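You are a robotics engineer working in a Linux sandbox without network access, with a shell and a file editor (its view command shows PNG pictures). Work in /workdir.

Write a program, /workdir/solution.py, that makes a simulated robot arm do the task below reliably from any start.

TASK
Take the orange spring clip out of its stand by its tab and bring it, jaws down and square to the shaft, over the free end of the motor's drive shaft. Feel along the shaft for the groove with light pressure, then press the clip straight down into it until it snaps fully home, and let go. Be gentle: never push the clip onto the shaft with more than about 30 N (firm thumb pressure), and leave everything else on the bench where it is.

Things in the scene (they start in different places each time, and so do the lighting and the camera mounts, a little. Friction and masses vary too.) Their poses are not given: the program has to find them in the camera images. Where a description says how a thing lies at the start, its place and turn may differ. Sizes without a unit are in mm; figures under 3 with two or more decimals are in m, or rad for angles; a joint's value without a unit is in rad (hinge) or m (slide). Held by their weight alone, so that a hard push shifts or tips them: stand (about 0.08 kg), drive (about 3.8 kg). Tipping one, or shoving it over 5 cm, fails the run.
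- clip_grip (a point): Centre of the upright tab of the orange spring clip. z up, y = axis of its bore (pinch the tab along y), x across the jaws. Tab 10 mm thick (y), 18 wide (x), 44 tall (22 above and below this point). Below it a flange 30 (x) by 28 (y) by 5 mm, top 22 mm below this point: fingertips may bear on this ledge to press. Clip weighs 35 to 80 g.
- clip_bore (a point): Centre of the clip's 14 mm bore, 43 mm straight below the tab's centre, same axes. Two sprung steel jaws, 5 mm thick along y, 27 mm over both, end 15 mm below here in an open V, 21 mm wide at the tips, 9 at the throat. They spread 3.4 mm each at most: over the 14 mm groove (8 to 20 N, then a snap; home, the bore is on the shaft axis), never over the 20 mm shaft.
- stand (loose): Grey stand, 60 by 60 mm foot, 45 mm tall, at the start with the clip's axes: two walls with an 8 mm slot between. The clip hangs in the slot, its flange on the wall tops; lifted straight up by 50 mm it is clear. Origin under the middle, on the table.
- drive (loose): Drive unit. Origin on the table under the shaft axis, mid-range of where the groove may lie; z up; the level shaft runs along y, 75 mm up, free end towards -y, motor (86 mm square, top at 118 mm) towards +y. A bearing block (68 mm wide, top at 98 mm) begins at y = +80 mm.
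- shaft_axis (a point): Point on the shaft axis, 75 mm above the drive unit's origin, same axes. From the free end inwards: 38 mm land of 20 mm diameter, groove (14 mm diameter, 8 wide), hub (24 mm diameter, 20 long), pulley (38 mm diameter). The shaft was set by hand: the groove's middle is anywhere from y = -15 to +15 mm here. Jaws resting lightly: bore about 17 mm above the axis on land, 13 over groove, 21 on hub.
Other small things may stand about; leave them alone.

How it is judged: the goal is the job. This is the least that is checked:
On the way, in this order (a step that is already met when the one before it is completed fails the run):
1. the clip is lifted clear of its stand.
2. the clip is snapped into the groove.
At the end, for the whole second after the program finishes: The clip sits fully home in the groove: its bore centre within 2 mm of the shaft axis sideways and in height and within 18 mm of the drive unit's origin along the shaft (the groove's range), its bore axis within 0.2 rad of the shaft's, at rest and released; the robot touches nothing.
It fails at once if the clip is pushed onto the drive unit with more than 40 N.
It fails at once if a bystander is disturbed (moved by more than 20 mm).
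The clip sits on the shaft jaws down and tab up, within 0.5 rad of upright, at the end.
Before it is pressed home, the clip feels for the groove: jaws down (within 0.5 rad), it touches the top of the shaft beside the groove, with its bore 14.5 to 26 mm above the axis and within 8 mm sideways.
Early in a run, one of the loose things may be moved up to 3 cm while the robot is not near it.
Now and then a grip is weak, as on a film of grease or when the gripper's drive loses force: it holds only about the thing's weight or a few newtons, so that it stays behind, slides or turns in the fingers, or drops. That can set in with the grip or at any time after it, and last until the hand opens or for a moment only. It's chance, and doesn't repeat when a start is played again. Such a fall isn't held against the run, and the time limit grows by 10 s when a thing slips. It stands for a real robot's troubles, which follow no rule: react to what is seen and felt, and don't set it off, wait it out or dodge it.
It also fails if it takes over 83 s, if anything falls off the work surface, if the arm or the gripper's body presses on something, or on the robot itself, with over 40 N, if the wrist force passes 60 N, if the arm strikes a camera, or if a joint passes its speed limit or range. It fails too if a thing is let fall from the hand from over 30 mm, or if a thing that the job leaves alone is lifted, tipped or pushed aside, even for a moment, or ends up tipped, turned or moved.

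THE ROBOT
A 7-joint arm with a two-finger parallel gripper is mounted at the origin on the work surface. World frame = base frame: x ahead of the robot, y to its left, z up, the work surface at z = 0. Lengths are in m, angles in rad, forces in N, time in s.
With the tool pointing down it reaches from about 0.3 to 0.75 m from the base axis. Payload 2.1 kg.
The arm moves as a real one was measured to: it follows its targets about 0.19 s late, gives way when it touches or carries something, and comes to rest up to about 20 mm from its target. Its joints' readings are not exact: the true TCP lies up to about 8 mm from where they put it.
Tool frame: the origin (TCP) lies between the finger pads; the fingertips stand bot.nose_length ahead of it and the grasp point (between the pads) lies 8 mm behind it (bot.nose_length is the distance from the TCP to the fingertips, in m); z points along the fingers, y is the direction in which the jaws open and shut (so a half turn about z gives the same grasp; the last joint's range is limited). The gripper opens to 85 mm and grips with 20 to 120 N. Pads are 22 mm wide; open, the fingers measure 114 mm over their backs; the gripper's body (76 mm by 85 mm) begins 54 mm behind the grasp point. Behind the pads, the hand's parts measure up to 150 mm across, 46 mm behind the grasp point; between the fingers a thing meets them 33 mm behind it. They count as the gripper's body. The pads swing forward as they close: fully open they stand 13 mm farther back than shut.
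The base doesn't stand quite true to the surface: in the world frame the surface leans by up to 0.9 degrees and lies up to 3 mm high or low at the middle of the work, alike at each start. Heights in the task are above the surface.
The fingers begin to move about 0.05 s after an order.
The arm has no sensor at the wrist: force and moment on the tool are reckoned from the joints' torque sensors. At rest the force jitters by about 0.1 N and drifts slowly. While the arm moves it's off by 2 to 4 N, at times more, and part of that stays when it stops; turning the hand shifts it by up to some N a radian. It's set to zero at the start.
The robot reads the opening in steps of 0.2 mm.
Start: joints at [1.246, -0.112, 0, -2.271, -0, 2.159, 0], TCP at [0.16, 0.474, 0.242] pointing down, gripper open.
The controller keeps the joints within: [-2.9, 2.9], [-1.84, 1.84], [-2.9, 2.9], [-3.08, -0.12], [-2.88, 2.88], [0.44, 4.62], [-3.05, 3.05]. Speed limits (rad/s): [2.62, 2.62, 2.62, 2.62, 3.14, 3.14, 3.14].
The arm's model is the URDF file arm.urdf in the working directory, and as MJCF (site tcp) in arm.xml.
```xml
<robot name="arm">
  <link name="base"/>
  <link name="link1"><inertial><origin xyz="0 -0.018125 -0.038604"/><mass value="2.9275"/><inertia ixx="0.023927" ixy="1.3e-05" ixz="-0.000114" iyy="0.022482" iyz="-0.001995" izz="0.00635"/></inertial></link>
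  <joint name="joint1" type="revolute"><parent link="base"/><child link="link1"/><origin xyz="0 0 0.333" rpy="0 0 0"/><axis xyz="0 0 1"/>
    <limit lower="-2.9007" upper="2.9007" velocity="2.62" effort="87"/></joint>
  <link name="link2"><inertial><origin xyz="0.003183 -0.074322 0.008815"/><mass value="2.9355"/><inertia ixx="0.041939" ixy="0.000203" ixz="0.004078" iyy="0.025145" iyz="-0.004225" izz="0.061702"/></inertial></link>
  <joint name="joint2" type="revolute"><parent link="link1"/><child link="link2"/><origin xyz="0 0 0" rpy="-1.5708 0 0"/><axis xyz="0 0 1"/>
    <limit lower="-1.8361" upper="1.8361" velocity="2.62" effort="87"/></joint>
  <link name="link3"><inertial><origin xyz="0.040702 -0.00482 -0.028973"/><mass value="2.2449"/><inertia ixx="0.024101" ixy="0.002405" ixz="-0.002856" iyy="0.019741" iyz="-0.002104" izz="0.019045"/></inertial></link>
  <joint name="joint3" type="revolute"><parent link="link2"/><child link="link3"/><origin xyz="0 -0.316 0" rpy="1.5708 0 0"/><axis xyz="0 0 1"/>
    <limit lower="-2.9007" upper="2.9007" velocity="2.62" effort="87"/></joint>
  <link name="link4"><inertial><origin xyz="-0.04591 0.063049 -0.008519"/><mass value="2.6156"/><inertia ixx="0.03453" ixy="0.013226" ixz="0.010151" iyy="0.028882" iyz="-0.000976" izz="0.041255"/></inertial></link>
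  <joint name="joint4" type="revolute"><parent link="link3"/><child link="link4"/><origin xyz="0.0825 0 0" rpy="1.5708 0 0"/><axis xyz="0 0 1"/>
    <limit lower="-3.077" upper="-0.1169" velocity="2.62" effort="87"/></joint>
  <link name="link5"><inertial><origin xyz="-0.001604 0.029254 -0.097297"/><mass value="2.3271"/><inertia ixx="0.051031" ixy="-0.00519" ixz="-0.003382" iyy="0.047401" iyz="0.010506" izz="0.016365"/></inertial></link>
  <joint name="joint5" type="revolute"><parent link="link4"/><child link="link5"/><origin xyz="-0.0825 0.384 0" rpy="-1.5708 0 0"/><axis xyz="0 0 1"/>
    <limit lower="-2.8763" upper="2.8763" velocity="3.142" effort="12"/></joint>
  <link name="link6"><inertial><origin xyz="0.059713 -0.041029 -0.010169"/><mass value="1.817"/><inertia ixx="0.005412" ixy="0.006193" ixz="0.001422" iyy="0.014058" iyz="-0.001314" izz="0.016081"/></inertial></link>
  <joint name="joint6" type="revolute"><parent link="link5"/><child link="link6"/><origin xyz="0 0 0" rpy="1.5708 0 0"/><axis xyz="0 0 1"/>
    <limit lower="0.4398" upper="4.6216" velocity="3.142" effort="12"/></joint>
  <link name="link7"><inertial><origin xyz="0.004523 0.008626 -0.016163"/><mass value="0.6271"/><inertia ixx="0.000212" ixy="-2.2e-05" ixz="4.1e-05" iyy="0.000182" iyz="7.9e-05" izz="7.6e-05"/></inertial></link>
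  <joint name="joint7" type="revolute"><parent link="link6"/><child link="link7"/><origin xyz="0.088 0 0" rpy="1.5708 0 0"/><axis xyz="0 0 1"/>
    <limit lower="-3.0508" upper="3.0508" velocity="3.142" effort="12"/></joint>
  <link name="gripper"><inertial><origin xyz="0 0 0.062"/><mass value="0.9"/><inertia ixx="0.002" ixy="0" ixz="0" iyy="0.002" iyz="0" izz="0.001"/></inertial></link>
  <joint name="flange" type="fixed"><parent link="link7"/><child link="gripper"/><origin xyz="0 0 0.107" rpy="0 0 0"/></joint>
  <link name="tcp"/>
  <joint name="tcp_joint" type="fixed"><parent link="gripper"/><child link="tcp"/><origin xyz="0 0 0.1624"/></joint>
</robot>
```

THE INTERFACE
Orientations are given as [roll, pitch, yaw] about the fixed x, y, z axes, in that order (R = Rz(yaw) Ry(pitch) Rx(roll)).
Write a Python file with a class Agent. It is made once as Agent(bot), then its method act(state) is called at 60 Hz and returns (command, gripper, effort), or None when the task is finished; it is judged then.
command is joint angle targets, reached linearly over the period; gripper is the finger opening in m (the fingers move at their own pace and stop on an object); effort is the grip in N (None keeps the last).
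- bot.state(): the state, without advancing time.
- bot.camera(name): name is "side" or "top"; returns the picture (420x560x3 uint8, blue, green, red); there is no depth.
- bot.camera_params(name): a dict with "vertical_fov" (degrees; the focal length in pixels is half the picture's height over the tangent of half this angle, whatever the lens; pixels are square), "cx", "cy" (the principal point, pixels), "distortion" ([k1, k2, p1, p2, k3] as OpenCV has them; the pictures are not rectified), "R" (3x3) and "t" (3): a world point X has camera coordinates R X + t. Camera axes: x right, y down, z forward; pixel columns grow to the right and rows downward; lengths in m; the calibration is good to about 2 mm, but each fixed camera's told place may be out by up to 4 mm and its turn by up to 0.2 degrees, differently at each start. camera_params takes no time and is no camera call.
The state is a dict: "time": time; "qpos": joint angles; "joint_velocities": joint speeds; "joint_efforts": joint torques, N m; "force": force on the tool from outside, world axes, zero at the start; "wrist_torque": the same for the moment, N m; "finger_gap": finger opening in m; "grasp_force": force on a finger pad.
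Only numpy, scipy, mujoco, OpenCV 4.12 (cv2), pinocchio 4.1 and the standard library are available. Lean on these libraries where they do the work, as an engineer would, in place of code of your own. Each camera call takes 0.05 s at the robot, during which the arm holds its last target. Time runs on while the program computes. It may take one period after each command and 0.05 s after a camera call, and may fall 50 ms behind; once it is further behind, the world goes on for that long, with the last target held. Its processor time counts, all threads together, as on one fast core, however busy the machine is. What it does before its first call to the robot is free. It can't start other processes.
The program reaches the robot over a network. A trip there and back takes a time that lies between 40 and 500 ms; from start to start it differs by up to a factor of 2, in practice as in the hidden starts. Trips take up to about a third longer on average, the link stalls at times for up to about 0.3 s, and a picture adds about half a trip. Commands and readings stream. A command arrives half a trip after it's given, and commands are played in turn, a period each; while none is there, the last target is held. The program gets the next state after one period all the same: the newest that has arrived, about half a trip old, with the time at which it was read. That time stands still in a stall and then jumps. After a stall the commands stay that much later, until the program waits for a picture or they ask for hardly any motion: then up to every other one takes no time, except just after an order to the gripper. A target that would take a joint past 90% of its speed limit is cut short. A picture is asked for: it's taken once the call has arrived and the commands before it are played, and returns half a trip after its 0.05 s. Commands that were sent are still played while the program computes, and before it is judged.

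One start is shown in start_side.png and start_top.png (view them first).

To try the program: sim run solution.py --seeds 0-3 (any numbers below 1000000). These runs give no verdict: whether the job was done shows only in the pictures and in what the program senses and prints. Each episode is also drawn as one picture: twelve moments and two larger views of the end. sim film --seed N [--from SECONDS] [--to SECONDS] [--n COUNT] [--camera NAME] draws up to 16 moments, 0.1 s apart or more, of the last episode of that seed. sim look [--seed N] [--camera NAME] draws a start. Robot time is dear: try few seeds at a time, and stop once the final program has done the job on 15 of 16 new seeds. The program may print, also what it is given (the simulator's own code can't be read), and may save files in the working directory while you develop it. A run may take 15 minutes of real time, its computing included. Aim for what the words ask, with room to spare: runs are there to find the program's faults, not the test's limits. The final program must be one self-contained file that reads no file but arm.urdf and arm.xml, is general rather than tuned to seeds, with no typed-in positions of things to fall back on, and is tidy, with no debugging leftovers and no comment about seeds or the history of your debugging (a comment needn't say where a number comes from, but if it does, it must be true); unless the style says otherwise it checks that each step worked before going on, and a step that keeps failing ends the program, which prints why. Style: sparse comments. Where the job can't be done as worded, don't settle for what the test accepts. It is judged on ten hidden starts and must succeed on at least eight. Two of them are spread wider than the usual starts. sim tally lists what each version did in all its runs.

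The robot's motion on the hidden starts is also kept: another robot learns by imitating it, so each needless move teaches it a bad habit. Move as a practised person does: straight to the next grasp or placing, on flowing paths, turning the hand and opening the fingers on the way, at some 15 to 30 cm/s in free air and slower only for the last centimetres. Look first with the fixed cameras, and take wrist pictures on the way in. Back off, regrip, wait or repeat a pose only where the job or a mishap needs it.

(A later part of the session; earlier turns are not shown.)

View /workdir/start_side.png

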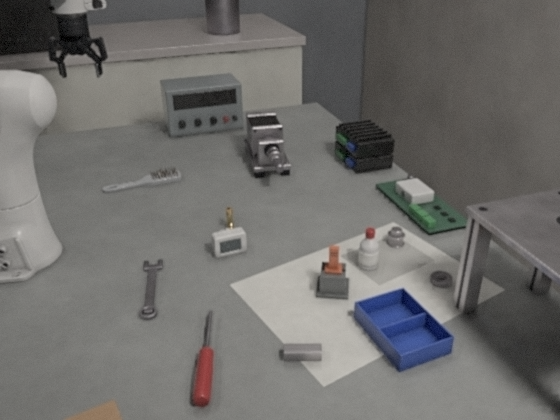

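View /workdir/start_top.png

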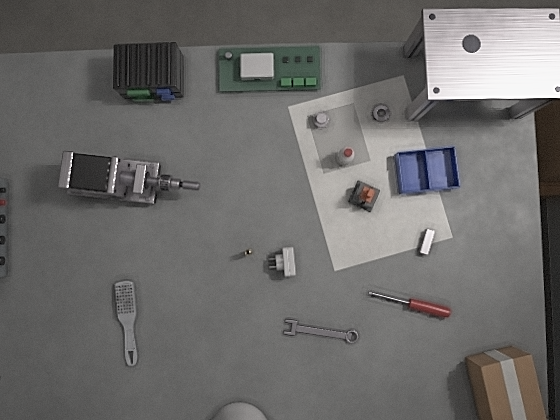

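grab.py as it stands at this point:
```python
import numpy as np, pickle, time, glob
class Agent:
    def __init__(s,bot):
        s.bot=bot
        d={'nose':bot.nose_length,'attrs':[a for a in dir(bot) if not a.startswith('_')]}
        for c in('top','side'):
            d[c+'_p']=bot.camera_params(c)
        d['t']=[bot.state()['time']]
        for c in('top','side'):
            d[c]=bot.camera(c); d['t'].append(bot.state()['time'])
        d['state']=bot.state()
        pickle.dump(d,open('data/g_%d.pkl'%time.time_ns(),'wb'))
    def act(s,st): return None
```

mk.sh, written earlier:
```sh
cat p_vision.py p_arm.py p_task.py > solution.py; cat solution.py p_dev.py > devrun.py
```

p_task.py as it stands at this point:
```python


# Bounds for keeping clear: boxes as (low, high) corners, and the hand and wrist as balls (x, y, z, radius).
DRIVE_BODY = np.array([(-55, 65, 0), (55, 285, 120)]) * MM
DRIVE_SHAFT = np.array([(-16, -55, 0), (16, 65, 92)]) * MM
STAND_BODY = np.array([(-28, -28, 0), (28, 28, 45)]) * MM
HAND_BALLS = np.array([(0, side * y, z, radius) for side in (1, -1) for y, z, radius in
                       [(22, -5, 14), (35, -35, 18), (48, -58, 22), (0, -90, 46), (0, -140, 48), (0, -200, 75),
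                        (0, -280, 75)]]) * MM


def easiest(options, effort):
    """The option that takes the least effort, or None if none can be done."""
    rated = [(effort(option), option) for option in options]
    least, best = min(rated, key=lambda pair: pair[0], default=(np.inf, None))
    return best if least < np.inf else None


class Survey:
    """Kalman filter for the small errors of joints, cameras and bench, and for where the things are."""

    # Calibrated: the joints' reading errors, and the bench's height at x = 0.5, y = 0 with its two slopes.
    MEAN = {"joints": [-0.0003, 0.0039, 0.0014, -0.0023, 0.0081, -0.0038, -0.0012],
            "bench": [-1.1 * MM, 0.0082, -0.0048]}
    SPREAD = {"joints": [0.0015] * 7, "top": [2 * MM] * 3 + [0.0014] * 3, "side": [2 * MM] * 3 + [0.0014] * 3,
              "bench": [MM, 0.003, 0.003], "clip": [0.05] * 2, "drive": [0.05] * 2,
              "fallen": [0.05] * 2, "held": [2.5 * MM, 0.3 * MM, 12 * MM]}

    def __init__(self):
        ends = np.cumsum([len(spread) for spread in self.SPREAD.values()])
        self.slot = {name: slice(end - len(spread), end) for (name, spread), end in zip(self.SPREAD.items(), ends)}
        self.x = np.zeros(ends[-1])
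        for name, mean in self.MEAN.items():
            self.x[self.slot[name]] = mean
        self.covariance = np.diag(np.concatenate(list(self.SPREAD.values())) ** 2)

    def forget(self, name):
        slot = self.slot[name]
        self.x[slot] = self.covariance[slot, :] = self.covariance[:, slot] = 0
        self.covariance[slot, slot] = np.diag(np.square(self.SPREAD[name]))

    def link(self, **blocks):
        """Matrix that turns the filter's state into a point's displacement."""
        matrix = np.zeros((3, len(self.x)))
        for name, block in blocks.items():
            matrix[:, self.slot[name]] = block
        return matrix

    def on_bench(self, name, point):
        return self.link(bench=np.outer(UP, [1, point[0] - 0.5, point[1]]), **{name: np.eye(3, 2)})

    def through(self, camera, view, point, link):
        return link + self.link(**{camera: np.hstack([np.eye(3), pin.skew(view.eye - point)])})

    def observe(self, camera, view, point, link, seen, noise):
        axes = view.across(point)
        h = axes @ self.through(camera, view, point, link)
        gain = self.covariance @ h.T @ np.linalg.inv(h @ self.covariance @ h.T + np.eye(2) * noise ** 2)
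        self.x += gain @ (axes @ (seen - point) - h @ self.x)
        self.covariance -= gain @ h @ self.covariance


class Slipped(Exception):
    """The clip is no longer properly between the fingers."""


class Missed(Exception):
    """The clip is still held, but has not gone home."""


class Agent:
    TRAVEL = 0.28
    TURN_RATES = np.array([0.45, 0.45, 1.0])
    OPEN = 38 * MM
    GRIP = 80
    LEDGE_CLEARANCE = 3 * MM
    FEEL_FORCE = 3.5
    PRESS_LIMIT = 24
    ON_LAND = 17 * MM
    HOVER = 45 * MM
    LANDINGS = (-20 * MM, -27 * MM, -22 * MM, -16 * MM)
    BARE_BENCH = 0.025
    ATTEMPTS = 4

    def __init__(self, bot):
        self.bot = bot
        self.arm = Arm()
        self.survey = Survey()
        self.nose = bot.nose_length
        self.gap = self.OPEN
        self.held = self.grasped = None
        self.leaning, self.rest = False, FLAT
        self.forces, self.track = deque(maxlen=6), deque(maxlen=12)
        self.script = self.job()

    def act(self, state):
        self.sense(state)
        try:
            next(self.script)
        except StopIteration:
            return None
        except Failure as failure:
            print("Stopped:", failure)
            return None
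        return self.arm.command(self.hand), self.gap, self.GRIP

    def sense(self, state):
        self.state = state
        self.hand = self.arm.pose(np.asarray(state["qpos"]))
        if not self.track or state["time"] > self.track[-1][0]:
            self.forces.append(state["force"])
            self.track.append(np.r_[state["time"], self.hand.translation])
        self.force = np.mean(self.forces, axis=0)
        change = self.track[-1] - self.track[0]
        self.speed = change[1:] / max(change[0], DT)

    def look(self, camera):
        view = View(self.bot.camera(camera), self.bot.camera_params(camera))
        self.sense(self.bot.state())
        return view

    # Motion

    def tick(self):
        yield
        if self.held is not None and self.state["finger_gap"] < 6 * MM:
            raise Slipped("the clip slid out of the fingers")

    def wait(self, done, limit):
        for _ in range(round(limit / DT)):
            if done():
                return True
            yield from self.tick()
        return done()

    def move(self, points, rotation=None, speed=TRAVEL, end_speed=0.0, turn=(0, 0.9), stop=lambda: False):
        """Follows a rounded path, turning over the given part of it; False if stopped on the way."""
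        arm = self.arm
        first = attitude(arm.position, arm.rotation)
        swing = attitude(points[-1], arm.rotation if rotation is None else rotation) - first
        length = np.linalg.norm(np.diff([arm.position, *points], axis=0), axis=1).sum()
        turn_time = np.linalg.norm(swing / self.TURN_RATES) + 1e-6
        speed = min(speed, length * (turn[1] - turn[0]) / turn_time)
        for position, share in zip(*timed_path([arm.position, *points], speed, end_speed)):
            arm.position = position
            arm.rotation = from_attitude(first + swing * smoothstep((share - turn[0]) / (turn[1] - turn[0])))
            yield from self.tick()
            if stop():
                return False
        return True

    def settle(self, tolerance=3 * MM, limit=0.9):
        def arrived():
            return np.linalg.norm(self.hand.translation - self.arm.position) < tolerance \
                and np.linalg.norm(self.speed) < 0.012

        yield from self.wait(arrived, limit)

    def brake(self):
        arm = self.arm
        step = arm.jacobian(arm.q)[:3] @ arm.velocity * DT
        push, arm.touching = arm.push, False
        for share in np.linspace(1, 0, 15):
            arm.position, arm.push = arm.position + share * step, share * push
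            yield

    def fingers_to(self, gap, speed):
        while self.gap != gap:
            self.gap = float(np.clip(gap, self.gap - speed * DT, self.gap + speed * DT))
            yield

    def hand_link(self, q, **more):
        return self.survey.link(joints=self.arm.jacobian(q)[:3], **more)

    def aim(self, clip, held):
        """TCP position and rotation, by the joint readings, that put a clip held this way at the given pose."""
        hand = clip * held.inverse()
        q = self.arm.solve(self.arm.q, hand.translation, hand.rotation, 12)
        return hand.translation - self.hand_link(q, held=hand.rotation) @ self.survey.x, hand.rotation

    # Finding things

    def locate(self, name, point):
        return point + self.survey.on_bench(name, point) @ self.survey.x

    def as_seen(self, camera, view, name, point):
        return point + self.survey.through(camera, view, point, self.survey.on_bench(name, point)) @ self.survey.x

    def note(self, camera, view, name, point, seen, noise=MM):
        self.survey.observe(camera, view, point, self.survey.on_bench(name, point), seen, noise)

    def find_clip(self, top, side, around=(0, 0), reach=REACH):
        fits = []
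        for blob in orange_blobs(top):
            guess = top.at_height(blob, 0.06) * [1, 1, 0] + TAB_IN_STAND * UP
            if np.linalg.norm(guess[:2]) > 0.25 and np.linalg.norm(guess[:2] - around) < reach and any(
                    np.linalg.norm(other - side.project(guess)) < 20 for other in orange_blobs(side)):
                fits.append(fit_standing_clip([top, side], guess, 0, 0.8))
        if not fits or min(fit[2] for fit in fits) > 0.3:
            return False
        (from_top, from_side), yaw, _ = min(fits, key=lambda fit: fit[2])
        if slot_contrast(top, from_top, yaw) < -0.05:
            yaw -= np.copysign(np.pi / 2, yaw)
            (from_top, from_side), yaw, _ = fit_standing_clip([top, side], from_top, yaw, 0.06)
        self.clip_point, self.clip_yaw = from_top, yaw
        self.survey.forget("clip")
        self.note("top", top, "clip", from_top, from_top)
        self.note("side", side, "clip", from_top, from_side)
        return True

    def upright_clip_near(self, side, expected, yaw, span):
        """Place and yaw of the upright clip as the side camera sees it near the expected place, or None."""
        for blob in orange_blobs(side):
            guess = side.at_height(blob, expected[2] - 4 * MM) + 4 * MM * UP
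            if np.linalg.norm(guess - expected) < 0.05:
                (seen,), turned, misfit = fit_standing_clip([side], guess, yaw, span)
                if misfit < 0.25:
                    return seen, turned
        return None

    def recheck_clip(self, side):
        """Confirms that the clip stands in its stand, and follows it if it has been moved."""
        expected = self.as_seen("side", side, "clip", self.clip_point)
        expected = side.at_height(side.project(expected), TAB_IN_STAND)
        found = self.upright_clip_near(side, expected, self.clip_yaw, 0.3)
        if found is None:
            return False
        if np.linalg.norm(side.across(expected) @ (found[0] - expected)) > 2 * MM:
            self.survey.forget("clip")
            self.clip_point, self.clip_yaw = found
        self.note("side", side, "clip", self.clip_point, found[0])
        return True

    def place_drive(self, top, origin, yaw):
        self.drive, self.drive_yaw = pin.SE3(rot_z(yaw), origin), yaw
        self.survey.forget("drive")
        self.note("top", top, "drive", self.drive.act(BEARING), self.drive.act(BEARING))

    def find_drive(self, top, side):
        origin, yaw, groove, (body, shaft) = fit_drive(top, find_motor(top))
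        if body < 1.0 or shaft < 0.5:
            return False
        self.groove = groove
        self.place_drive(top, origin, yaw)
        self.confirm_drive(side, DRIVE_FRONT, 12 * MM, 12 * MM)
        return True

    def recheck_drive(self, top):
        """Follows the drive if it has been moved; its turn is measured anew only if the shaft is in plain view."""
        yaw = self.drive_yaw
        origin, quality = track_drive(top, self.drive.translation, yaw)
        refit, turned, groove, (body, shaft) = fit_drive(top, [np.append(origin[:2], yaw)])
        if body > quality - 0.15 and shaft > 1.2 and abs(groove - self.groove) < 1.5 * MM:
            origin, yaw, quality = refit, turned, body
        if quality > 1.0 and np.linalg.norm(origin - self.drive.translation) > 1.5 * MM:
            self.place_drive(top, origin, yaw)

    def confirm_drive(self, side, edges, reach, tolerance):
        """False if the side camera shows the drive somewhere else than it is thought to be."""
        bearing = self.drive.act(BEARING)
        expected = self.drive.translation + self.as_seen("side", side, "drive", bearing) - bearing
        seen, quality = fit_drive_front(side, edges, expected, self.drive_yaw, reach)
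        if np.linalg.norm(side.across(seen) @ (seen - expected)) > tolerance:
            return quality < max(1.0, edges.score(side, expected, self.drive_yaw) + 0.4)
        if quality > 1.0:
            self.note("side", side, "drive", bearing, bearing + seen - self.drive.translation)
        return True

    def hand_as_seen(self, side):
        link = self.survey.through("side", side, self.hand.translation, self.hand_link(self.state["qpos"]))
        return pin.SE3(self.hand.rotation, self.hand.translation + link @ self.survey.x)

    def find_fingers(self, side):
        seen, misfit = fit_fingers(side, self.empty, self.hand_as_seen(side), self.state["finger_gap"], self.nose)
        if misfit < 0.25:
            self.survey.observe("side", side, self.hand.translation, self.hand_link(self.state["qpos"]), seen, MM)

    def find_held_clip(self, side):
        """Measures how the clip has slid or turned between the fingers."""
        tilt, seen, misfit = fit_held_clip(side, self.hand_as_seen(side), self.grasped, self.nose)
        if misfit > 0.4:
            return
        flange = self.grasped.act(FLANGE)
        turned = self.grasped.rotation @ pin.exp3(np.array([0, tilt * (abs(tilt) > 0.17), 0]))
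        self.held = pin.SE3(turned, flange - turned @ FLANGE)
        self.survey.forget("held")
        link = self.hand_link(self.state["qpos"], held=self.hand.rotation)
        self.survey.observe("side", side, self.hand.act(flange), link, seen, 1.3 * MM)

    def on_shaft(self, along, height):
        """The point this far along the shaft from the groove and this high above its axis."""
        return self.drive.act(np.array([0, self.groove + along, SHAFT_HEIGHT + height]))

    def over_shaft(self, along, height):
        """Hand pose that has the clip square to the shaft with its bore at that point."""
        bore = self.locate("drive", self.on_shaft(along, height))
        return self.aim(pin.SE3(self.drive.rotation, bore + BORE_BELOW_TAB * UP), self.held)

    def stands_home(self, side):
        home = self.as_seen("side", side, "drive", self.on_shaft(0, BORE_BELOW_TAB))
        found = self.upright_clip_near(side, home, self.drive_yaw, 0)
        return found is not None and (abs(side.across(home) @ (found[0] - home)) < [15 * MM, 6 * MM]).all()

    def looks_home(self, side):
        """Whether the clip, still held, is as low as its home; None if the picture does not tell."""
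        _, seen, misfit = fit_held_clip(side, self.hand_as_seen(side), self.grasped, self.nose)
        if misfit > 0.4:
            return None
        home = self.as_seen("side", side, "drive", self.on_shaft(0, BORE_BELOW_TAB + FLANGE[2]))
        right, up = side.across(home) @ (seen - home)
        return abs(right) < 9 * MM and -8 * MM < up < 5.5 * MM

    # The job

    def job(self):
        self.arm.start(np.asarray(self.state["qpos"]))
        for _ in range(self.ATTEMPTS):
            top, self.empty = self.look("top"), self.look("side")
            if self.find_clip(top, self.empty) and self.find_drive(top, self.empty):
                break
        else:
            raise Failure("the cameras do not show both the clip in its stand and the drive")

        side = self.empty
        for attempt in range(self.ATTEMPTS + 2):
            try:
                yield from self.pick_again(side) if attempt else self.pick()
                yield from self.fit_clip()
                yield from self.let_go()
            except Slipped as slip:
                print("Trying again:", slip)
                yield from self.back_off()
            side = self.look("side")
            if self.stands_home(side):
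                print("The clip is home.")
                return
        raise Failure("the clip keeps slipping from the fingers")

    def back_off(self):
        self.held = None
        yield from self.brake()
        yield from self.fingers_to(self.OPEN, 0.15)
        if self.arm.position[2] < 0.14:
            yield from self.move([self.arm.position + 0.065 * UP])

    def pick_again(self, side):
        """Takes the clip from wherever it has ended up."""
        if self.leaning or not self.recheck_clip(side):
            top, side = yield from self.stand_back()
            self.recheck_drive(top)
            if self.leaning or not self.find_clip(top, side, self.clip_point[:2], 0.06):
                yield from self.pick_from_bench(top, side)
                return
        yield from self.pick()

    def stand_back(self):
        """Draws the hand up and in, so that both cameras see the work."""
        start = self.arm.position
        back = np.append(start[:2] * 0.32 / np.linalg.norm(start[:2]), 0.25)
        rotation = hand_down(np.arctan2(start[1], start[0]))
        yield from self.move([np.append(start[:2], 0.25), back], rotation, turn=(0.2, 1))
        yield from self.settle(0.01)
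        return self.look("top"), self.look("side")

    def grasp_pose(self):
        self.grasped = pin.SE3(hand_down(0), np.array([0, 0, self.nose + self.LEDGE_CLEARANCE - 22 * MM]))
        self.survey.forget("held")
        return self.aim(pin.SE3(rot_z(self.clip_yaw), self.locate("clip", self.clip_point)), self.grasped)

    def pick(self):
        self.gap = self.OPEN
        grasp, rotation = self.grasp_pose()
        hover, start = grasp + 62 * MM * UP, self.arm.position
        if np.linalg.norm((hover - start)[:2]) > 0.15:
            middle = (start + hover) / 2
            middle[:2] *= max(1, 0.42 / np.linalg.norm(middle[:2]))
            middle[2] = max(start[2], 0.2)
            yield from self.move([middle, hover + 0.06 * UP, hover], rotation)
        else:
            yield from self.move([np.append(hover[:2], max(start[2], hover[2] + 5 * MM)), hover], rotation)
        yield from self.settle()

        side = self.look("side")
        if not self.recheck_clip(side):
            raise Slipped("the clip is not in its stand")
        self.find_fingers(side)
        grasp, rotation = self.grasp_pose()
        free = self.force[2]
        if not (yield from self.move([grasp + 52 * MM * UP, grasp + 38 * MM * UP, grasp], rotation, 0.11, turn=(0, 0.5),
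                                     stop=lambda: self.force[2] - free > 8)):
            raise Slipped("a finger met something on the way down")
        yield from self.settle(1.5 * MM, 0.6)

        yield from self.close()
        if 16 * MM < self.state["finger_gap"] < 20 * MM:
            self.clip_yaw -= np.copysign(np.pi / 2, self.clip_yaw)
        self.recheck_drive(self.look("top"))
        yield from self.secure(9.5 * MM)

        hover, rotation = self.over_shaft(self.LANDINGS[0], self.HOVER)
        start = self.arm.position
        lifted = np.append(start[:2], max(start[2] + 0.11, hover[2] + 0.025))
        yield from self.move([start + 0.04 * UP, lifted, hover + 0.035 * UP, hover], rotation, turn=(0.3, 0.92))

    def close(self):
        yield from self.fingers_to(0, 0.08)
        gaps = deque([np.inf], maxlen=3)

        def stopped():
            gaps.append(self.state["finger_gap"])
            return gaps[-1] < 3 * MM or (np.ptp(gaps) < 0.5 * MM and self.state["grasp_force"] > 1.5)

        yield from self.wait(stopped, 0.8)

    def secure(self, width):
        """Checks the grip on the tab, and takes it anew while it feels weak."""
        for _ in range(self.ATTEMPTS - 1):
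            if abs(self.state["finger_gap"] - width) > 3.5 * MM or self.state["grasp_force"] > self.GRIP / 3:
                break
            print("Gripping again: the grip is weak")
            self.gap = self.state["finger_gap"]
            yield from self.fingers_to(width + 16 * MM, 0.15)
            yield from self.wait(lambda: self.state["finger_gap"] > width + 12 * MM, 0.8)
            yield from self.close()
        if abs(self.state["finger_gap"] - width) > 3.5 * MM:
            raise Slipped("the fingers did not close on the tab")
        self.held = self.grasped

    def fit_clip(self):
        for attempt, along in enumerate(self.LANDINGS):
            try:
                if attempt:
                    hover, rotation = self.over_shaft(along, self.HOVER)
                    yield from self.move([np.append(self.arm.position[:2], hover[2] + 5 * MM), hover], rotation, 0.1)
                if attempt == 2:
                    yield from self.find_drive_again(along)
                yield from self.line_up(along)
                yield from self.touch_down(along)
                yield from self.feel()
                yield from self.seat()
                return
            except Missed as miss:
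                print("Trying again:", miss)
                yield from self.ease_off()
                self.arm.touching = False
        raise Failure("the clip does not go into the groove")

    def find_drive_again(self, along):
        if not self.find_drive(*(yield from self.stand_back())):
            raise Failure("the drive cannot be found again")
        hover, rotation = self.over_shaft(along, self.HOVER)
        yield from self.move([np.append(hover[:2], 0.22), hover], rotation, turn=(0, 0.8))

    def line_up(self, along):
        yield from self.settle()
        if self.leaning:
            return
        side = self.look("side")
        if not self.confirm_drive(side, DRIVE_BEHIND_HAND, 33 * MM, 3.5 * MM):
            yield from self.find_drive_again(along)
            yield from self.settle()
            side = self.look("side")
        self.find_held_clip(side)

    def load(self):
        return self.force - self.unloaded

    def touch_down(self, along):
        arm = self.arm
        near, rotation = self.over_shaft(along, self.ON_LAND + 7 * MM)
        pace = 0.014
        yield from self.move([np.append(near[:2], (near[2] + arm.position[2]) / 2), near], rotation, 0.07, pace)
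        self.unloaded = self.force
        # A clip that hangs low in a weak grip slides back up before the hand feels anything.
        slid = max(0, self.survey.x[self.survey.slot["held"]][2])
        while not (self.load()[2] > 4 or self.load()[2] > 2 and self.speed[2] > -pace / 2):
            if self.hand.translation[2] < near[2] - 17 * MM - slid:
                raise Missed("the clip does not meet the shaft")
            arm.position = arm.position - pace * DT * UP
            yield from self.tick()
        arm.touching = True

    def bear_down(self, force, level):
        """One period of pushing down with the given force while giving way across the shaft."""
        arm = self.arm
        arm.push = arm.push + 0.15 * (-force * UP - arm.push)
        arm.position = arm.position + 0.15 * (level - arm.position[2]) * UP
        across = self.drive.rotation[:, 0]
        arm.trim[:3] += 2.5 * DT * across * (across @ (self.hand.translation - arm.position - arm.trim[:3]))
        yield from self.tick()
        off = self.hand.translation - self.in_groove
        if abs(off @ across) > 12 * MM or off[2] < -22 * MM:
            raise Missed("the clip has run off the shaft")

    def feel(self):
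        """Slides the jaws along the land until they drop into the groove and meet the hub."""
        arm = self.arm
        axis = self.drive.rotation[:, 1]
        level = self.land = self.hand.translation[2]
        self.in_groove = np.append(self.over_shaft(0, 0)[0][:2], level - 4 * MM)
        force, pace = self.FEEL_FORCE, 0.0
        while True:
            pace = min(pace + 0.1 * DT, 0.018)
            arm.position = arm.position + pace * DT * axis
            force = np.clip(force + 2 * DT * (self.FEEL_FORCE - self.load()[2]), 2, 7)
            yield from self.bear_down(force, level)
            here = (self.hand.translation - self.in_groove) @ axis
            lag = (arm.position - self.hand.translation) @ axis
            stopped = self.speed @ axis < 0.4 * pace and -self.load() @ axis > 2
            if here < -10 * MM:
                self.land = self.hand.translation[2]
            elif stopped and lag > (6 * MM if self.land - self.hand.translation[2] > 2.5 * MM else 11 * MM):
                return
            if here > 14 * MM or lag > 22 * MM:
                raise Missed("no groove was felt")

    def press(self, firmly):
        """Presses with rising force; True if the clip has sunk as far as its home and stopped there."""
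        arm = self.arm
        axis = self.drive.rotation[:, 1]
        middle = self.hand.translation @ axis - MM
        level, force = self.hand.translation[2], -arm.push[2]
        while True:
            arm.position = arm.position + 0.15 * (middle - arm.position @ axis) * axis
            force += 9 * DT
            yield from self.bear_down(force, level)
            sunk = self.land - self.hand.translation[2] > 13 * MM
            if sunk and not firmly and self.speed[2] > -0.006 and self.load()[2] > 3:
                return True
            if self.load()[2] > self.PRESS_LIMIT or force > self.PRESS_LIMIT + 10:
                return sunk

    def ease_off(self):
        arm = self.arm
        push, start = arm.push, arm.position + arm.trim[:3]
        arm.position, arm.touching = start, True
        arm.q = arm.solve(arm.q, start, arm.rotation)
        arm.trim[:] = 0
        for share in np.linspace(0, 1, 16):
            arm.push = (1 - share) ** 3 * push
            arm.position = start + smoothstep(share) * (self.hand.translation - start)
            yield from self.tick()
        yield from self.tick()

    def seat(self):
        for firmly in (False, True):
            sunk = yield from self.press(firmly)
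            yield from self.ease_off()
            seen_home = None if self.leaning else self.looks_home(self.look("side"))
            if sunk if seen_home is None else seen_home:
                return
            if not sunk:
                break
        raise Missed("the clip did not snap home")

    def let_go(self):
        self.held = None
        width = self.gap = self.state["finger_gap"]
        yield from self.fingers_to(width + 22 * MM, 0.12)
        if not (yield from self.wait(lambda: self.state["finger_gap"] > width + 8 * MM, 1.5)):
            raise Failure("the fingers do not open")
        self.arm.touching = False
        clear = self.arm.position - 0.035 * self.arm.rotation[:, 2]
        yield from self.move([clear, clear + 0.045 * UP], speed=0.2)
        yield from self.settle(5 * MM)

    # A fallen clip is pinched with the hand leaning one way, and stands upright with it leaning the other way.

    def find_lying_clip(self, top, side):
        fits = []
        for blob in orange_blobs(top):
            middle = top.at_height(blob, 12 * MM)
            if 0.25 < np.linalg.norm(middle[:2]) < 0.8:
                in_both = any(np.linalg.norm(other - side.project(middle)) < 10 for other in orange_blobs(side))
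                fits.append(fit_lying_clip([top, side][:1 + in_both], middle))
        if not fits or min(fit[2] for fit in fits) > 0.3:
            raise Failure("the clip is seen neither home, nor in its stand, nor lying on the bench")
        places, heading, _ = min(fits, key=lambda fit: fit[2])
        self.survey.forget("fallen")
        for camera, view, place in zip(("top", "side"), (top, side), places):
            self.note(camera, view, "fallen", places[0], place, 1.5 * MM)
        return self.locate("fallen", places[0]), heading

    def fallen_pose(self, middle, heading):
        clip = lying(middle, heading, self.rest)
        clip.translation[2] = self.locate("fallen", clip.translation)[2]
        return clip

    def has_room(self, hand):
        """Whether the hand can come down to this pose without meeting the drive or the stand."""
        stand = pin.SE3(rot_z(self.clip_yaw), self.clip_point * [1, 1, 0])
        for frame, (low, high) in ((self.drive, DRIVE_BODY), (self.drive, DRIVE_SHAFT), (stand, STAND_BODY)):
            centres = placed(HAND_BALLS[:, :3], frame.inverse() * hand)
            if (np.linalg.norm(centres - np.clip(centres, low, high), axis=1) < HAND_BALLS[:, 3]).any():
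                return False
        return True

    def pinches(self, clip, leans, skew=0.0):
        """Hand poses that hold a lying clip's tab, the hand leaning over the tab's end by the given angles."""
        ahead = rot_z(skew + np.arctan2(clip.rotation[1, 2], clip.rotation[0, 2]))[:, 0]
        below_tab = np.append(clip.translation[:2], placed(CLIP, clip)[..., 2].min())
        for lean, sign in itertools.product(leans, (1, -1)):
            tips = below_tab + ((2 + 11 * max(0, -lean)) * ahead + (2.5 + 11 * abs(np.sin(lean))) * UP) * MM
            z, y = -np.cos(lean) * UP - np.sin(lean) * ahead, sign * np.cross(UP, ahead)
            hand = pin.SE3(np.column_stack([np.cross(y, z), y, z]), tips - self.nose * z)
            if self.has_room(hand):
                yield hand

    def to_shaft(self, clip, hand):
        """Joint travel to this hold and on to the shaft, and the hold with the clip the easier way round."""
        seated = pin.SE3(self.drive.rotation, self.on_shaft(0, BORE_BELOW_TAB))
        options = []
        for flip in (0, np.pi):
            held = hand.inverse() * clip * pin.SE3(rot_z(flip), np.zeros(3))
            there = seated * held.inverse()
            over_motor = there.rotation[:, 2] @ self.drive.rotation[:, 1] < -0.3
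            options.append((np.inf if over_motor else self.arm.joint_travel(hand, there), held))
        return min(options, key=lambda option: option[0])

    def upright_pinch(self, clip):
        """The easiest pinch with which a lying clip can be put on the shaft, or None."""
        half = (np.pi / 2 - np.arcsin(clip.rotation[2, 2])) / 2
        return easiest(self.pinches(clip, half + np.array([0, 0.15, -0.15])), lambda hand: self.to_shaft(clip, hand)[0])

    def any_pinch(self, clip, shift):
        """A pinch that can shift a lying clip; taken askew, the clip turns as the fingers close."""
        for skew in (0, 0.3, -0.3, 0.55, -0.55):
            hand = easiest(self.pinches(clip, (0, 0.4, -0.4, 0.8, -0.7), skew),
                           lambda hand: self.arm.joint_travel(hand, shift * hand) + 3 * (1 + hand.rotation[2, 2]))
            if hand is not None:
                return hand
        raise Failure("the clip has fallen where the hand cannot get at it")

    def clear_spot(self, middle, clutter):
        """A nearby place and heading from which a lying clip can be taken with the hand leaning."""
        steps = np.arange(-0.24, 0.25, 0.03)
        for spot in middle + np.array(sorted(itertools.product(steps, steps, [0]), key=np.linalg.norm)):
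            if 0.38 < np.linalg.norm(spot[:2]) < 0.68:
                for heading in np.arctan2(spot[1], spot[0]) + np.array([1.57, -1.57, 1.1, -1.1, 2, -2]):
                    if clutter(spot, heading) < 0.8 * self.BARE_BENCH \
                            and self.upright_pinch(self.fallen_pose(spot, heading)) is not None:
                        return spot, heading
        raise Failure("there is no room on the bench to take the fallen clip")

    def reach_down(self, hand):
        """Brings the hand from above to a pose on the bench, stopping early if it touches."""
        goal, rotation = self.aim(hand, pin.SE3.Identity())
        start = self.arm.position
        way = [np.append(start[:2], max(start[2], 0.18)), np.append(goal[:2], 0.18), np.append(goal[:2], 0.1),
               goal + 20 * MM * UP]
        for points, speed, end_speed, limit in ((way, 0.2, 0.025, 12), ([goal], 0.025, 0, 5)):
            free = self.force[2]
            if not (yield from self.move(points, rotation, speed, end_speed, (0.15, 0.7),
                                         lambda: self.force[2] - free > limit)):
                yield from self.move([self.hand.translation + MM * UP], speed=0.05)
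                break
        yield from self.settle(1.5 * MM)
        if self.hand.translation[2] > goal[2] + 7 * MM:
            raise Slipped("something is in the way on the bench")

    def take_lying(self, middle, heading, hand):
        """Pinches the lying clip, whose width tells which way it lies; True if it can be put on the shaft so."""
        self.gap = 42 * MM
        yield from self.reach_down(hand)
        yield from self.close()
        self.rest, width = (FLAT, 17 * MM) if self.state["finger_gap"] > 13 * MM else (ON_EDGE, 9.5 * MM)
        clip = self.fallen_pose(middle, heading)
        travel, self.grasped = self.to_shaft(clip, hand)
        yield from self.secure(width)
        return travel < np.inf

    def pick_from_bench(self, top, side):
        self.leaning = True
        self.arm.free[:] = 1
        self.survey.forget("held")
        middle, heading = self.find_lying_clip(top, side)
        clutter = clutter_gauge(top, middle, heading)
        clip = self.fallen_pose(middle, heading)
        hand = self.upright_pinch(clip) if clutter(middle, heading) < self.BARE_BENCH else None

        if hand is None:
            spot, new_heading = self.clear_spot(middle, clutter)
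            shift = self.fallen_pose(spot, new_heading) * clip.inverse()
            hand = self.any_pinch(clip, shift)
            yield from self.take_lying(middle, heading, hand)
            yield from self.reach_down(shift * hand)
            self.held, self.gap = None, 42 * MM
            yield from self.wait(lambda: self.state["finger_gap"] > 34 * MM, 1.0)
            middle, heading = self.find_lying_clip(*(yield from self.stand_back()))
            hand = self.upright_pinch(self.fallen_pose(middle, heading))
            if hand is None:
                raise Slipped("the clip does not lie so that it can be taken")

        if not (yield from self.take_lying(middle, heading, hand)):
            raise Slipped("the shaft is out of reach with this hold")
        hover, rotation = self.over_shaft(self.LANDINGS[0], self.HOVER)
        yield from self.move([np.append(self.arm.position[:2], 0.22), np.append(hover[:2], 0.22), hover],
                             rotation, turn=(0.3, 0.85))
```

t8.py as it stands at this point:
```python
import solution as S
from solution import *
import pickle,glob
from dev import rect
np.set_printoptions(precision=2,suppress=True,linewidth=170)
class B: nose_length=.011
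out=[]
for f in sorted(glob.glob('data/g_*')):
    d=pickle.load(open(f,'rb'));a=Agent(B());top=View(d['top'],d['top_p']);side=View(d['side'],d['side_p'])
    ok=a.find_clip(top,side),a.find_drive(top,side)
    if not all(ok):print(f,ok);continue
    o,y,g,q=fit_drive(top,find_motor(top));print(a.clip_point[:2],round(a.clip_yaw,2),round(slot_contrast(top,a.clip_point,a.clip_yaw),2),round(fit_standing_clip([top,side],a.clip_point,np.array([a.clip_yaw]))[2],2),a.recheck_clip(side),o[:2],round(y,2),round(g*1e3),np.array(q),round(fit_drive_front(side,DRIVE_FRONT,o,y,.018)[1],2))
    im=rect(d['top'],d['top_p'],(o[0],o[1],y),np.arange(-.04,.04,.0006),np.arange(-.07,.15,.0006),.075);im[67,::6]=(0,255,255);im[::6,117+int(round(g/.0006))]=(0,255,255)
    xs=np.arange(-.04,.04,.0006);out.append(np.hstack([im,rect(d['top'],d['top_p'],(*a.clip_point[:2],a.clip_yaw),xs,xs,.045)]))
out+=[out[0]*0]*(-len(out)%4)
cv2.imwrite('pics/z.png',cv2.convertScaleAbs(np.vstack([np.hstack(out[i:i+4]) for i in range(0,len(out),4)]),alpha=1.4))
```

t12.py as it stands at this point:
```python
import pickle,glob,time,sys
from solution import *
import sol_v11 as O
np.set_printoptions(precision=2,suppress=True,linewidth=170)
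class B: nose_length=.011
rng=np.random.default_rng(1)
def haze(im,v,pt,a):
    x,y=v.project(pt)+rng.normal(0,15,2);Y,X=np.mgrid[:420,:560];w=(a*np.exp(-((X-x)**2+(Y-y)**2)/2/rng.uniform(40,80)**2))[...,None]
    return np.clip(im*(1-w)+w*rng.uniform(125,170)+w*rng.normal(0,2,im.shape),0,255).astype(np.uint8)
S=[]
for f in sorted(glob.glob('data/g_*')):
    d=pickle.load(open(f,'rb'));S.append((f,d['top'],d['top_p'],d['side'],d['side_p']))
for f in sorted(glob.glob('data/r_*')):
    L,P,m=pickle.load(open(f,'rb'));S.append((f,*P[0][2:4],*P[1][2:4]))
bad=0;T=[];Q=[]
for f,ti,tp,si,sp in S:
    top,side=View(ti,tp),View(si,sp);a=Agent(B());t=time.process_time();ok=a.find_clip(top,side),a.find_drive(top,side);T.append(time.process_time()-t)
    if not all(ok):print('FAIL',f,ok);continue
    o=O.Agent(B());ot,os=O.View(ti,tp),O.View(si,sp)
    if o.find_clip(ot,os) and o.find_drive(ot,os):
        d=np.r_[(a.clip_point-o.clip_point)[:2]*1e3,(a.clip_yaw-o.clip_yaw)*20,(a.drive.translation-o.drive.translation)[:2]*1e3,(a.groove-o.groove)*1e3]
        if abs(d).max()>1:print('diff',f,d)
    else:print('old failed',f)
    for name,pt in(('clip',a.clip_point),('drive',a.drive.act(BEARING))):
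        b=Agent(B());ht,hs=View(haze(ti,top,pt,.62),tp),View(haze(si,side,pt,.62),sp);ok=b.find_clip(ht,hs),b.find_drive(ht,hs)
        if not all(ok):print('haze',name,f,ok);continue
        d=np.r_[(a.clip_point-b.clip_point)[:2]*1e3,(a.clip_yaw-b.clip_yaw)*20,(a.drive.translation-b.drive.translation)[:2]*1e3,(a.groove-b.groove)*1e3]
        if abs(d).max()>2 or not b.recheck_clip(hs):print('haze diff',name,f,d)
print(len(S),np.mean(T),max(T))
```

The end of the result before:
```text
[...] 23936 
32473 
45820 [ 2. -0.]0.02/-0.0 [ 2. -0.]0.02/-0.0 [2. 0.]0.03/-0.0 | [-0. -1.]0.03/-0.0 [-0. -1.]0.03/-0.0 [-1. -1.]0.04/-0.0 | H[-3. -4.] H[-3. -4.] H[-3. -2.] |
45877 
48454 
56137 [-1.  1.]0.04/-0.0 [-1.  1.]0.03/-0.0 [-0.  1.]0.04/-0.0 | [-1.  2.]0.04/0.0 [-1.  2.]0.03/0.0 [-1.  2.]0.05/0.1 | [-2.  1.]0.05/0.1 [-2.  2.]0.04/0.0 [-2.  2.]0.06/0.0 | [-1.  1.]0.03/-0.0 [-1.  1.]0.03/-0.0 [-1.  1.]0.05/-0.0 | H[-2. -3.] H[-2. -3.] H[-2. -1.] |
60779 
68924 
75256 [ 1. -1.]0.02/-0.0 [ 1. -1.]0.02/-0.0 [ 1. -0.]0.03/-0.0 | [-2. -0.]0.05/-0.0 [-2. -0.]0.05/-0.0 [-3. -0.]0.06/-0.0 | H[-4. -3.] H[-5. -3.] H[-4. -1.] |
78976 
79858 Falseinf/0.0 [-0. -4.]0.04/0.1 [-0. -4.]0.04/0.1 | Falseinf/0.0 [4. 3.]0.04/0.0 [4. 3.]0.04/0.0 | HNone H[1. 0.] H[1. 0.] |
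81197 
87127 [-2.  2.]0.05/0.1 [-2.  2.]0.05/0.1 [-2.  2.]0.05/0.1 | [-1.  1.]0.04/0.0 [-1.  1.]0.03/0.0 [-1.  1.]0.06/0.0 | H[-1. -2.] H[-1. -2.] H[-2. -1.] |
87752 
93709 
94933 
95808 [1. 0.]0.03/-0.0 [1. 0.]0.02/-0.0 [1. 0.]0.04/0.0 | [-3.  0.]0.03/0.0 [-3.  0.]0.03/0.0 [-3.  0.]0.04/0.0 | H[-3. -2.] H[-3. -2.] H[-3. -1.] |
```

```bash
cd /workdir && python - <<'E'
s=open('p_task.py').read()
def rep(a,b):
    global s
    assert s.count(a)==1,(s.count(a),a)
    s=s.replace(a,b)
rep("(abs(side.across(home) @ (found[0] - home)) < [15 * MM, 6 * MM]).all()","level_with(side, home, found[0])")
rep('''        right, up = side.across(home) @ (seen - home)
        return abs(right) < 9 * MM and -8 * MM < up < 5.5 * MM
''','''        return level_with(side, home, seen)
''')
rep('''class Survey:''','''def level_with(side, home, seen):
    """Whether a point of the clip shows at its home; jaws that only rest in the groove stand 13 mm higher."""
    right, up = side.across(home) @ (seen - home)
    return abs(right) < 13 * MM and -9 * MM < up < 5.5 * MM


class Survey:''')
open('p_task.py','w').write(s)
E
sh mk.sh; mkdir -p data/old; mv data/g_* data/old/; sim run grab.py --seeds 300-339 | tail -1; sed -i 's/fit_standing_clip(\[top,side\],a.clip_point,np.array(\[a.clip_yaw\]))/fit_standing_clip([top,side],a.clip_point,a.clip_yaw,0)/' t8.py; python t8.py; sed -i "s/glob.glob('data\/r_\*')/[]/" t12.py; python t12.py
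```

View /workdir/pics/z.png

```text
40 run
[ 0.39 -0.26] 0.0 0.18 0.06 True [ 0.51 -0.06] -0.15 -8 [2.38 2.11] 2.44
[ 0.55 -0.23] -0.3 0.37 0.06 True [0.6  0.06] -0.14 -10 [2.9  2.53] 2.45
[ 0.57 -0.18] 0.36 0.56 0.08 True [0.46 0.16] 0.04 11 [2.35 2.58] 2.23
[ 0.45 -0.36] -0.46 0.57 0.08 True [0.63 0.08] 0.27 -11 [2.64 2.34] 2.32
[ 0.56 -0.34] -0.18 0.06 0.05 True [0.44 0.12] 0.08 9 [2.44 1.87] 1.99
[ 0.58 -0.17] -0.5 0.56 0.07 True [0.44 0.01] 0.22 -15 [2.73 1.66] 1.9
[ 0.57 -0.16] -0.4 0.37 0.08 True [0.61 0.14] 0.04 14 [2.38 2.4 ] 2.22
[ 0.4  -0.22] -0.24 0.39 0.05 True [0.62 0.12] 0.25 9 [2.6  2.37] 2.02
[ 0.55 -0.32] 0.28 0.27 0.08 True [0.68 0.01] 0.0 6 [2.98 1.43] 2.12
[ 0.55 -0.27] 0.48 0.28 0.06 True [0.52 0.1 ] 0.07 8 [2.36 2.3 ] 2.24
[ 0.45 -0.26] -0.06 0.43 0.08 True [0.67 0.03] 0.12 7 [2.51 2.49] 2.0
[ 0.53 -0.11] -0.32 0.41 0.08 True [0.46 0.13] 0.12 13 [2.58 2.08] 2.13
[ 0.52 -0.35] -0.46 0.55 0.07 True [0.54 0.03] -0.05 -3 [2.51 2.24] 2.25
[ 0.58 -0.23] 0.44 0.44 0.08 True [0.44 0.12] -0.29 0 [2.29 1.94] 2.47
[ 0.38 -0.38] 0.42 0.37 0.07 True [0.64 0.06] 0.04 11 [2.78 1.49] 2.23
[ 0.54 -0.18] -0.08 0.26 0.08 True [0.58 0.17] 0.15 -13 [2.52 2.18] 2.49
[ 0.63 -0.15] 0.22 0.28 0.04 True [0.67 0.05] -0.23 1 [2.83 1.45] 2.12
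[ 0.43 -0.29] -0.2 0.34 0.15 True [ 0.61 -0.08] 0.02 10 [2.59 2.16] 2.19
[ 0.48 -0.3 ] 0.4 0.21 0.08 True [0.57 0.09] 0.19 10 [2.69 0.99] 2.23
[ 0.52 -0.13] 0.26 0.53 0.04 True [0.57 0.01] -0.13 4 [2.54 2.36] 2.51
[ 0.55 -0.32] -0.06 0.4 0.07 True [0.48 0.08] 0.09 5 [2.52 2.37] 2.08
[ 0.64 -0.22] 0.16 0.37 0.07 True [0.61 0.03] -0.14 -3 [2.43 2.18] 2.4
[ 0.57 -0.25] -0.16 0.61 0.07 True [0.48 0.08] 0.14 -1 [2.58 2.47] 2.22
[ 0.51 -0.33] -0.38 0.6 0.07 True [0.47 0.17] 0.15 14 [2.58 2.39] 1.92
[ 0.38 -0.34] 0.5 0.51 0.08 True [ 0.54 -0.04] -0.1 -3 [2.53 2.27] 2.49
[ 0.6 -0.2] -0.12 0.35 0.08 True [ 0.58 -0.02] 0.09 9 [2.46 2.43] 1.92
[ 0.69 -0.12] -0.2 0.57 0.07 True [ 0.45 -0.03] 0.26 1 [2.69 2.26] 2.42
[ 0.62 -0.11] 0.0 0.54 0.07 True [ 0.63 -0.02] -0.21 -9 [2.56 2.31] 2.1
[ 0.54 -0.29] -0.24 0.27 0.06 True [0.43 0.09] 0.3 1 [2.36 1.36] 2.35
[ 0.53 -0.2 ] 0.02 0.45 0.07 True [0.62 0.01] 0.11 -9 [2.56 2.48] 2.53
[ 0.51 -0.26] -0.44 0.51 0.07 True [ 0.6 -0. ] -0.13 -10 [2.61 2.46] 2.4
[ 0.58 -0.34] -0.4 0.37 0.07 True [ 0.49 -0.01] -0.11 -11 [2.57 2.13] 2.39
[ 0.64 -0.25] -0.46 0.09 0.07 True [ 0.66 -0.02] -0.1 5 [2.49 2.17] 2.11
[ 0.62 -0.19] 0.32 0.38 0.05 True [0.57 0.04] 0.19 -14 [2.48 2.27] 2.18
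[ 0.52 -0.21] 0.0 0.19 0.07 True [0.61 0.06] 0.1 8 [2.52 2.12] 2.3
[ 0.56 -0.27] -0.44 0.41 0.07 True [ 0.57 -0.05] -0.07 -15 [2.47 2.48] 1.79
[ 0.52 -0.25] -0.44 0.36 0.07 True [ 0.48 -0.01] 0.26 -5 [2.83 2.07] 2.44
[ 0.54 -0.17] -0.02 0.29 0.05 True [0.53 0.13] 0.21 9 [2.66 1.83] 2.14
[ 0.57 -0.29] -0.22 0.38 0.07 True [0.55 0.03] -0.26 3 [2.39 2.4 ] 1.74
[ 0.49 -0.2 ] 0.18 0.33 0.05 True [0.62 0.08] 0.07 -11 [2.68 2.36] 2.5
old failed data/g_1799221932275443278.pkl
haze clip data/g_1799221959987303150.pkl (False, True)
40 0.5818377784500011 1.0955508210000033
```

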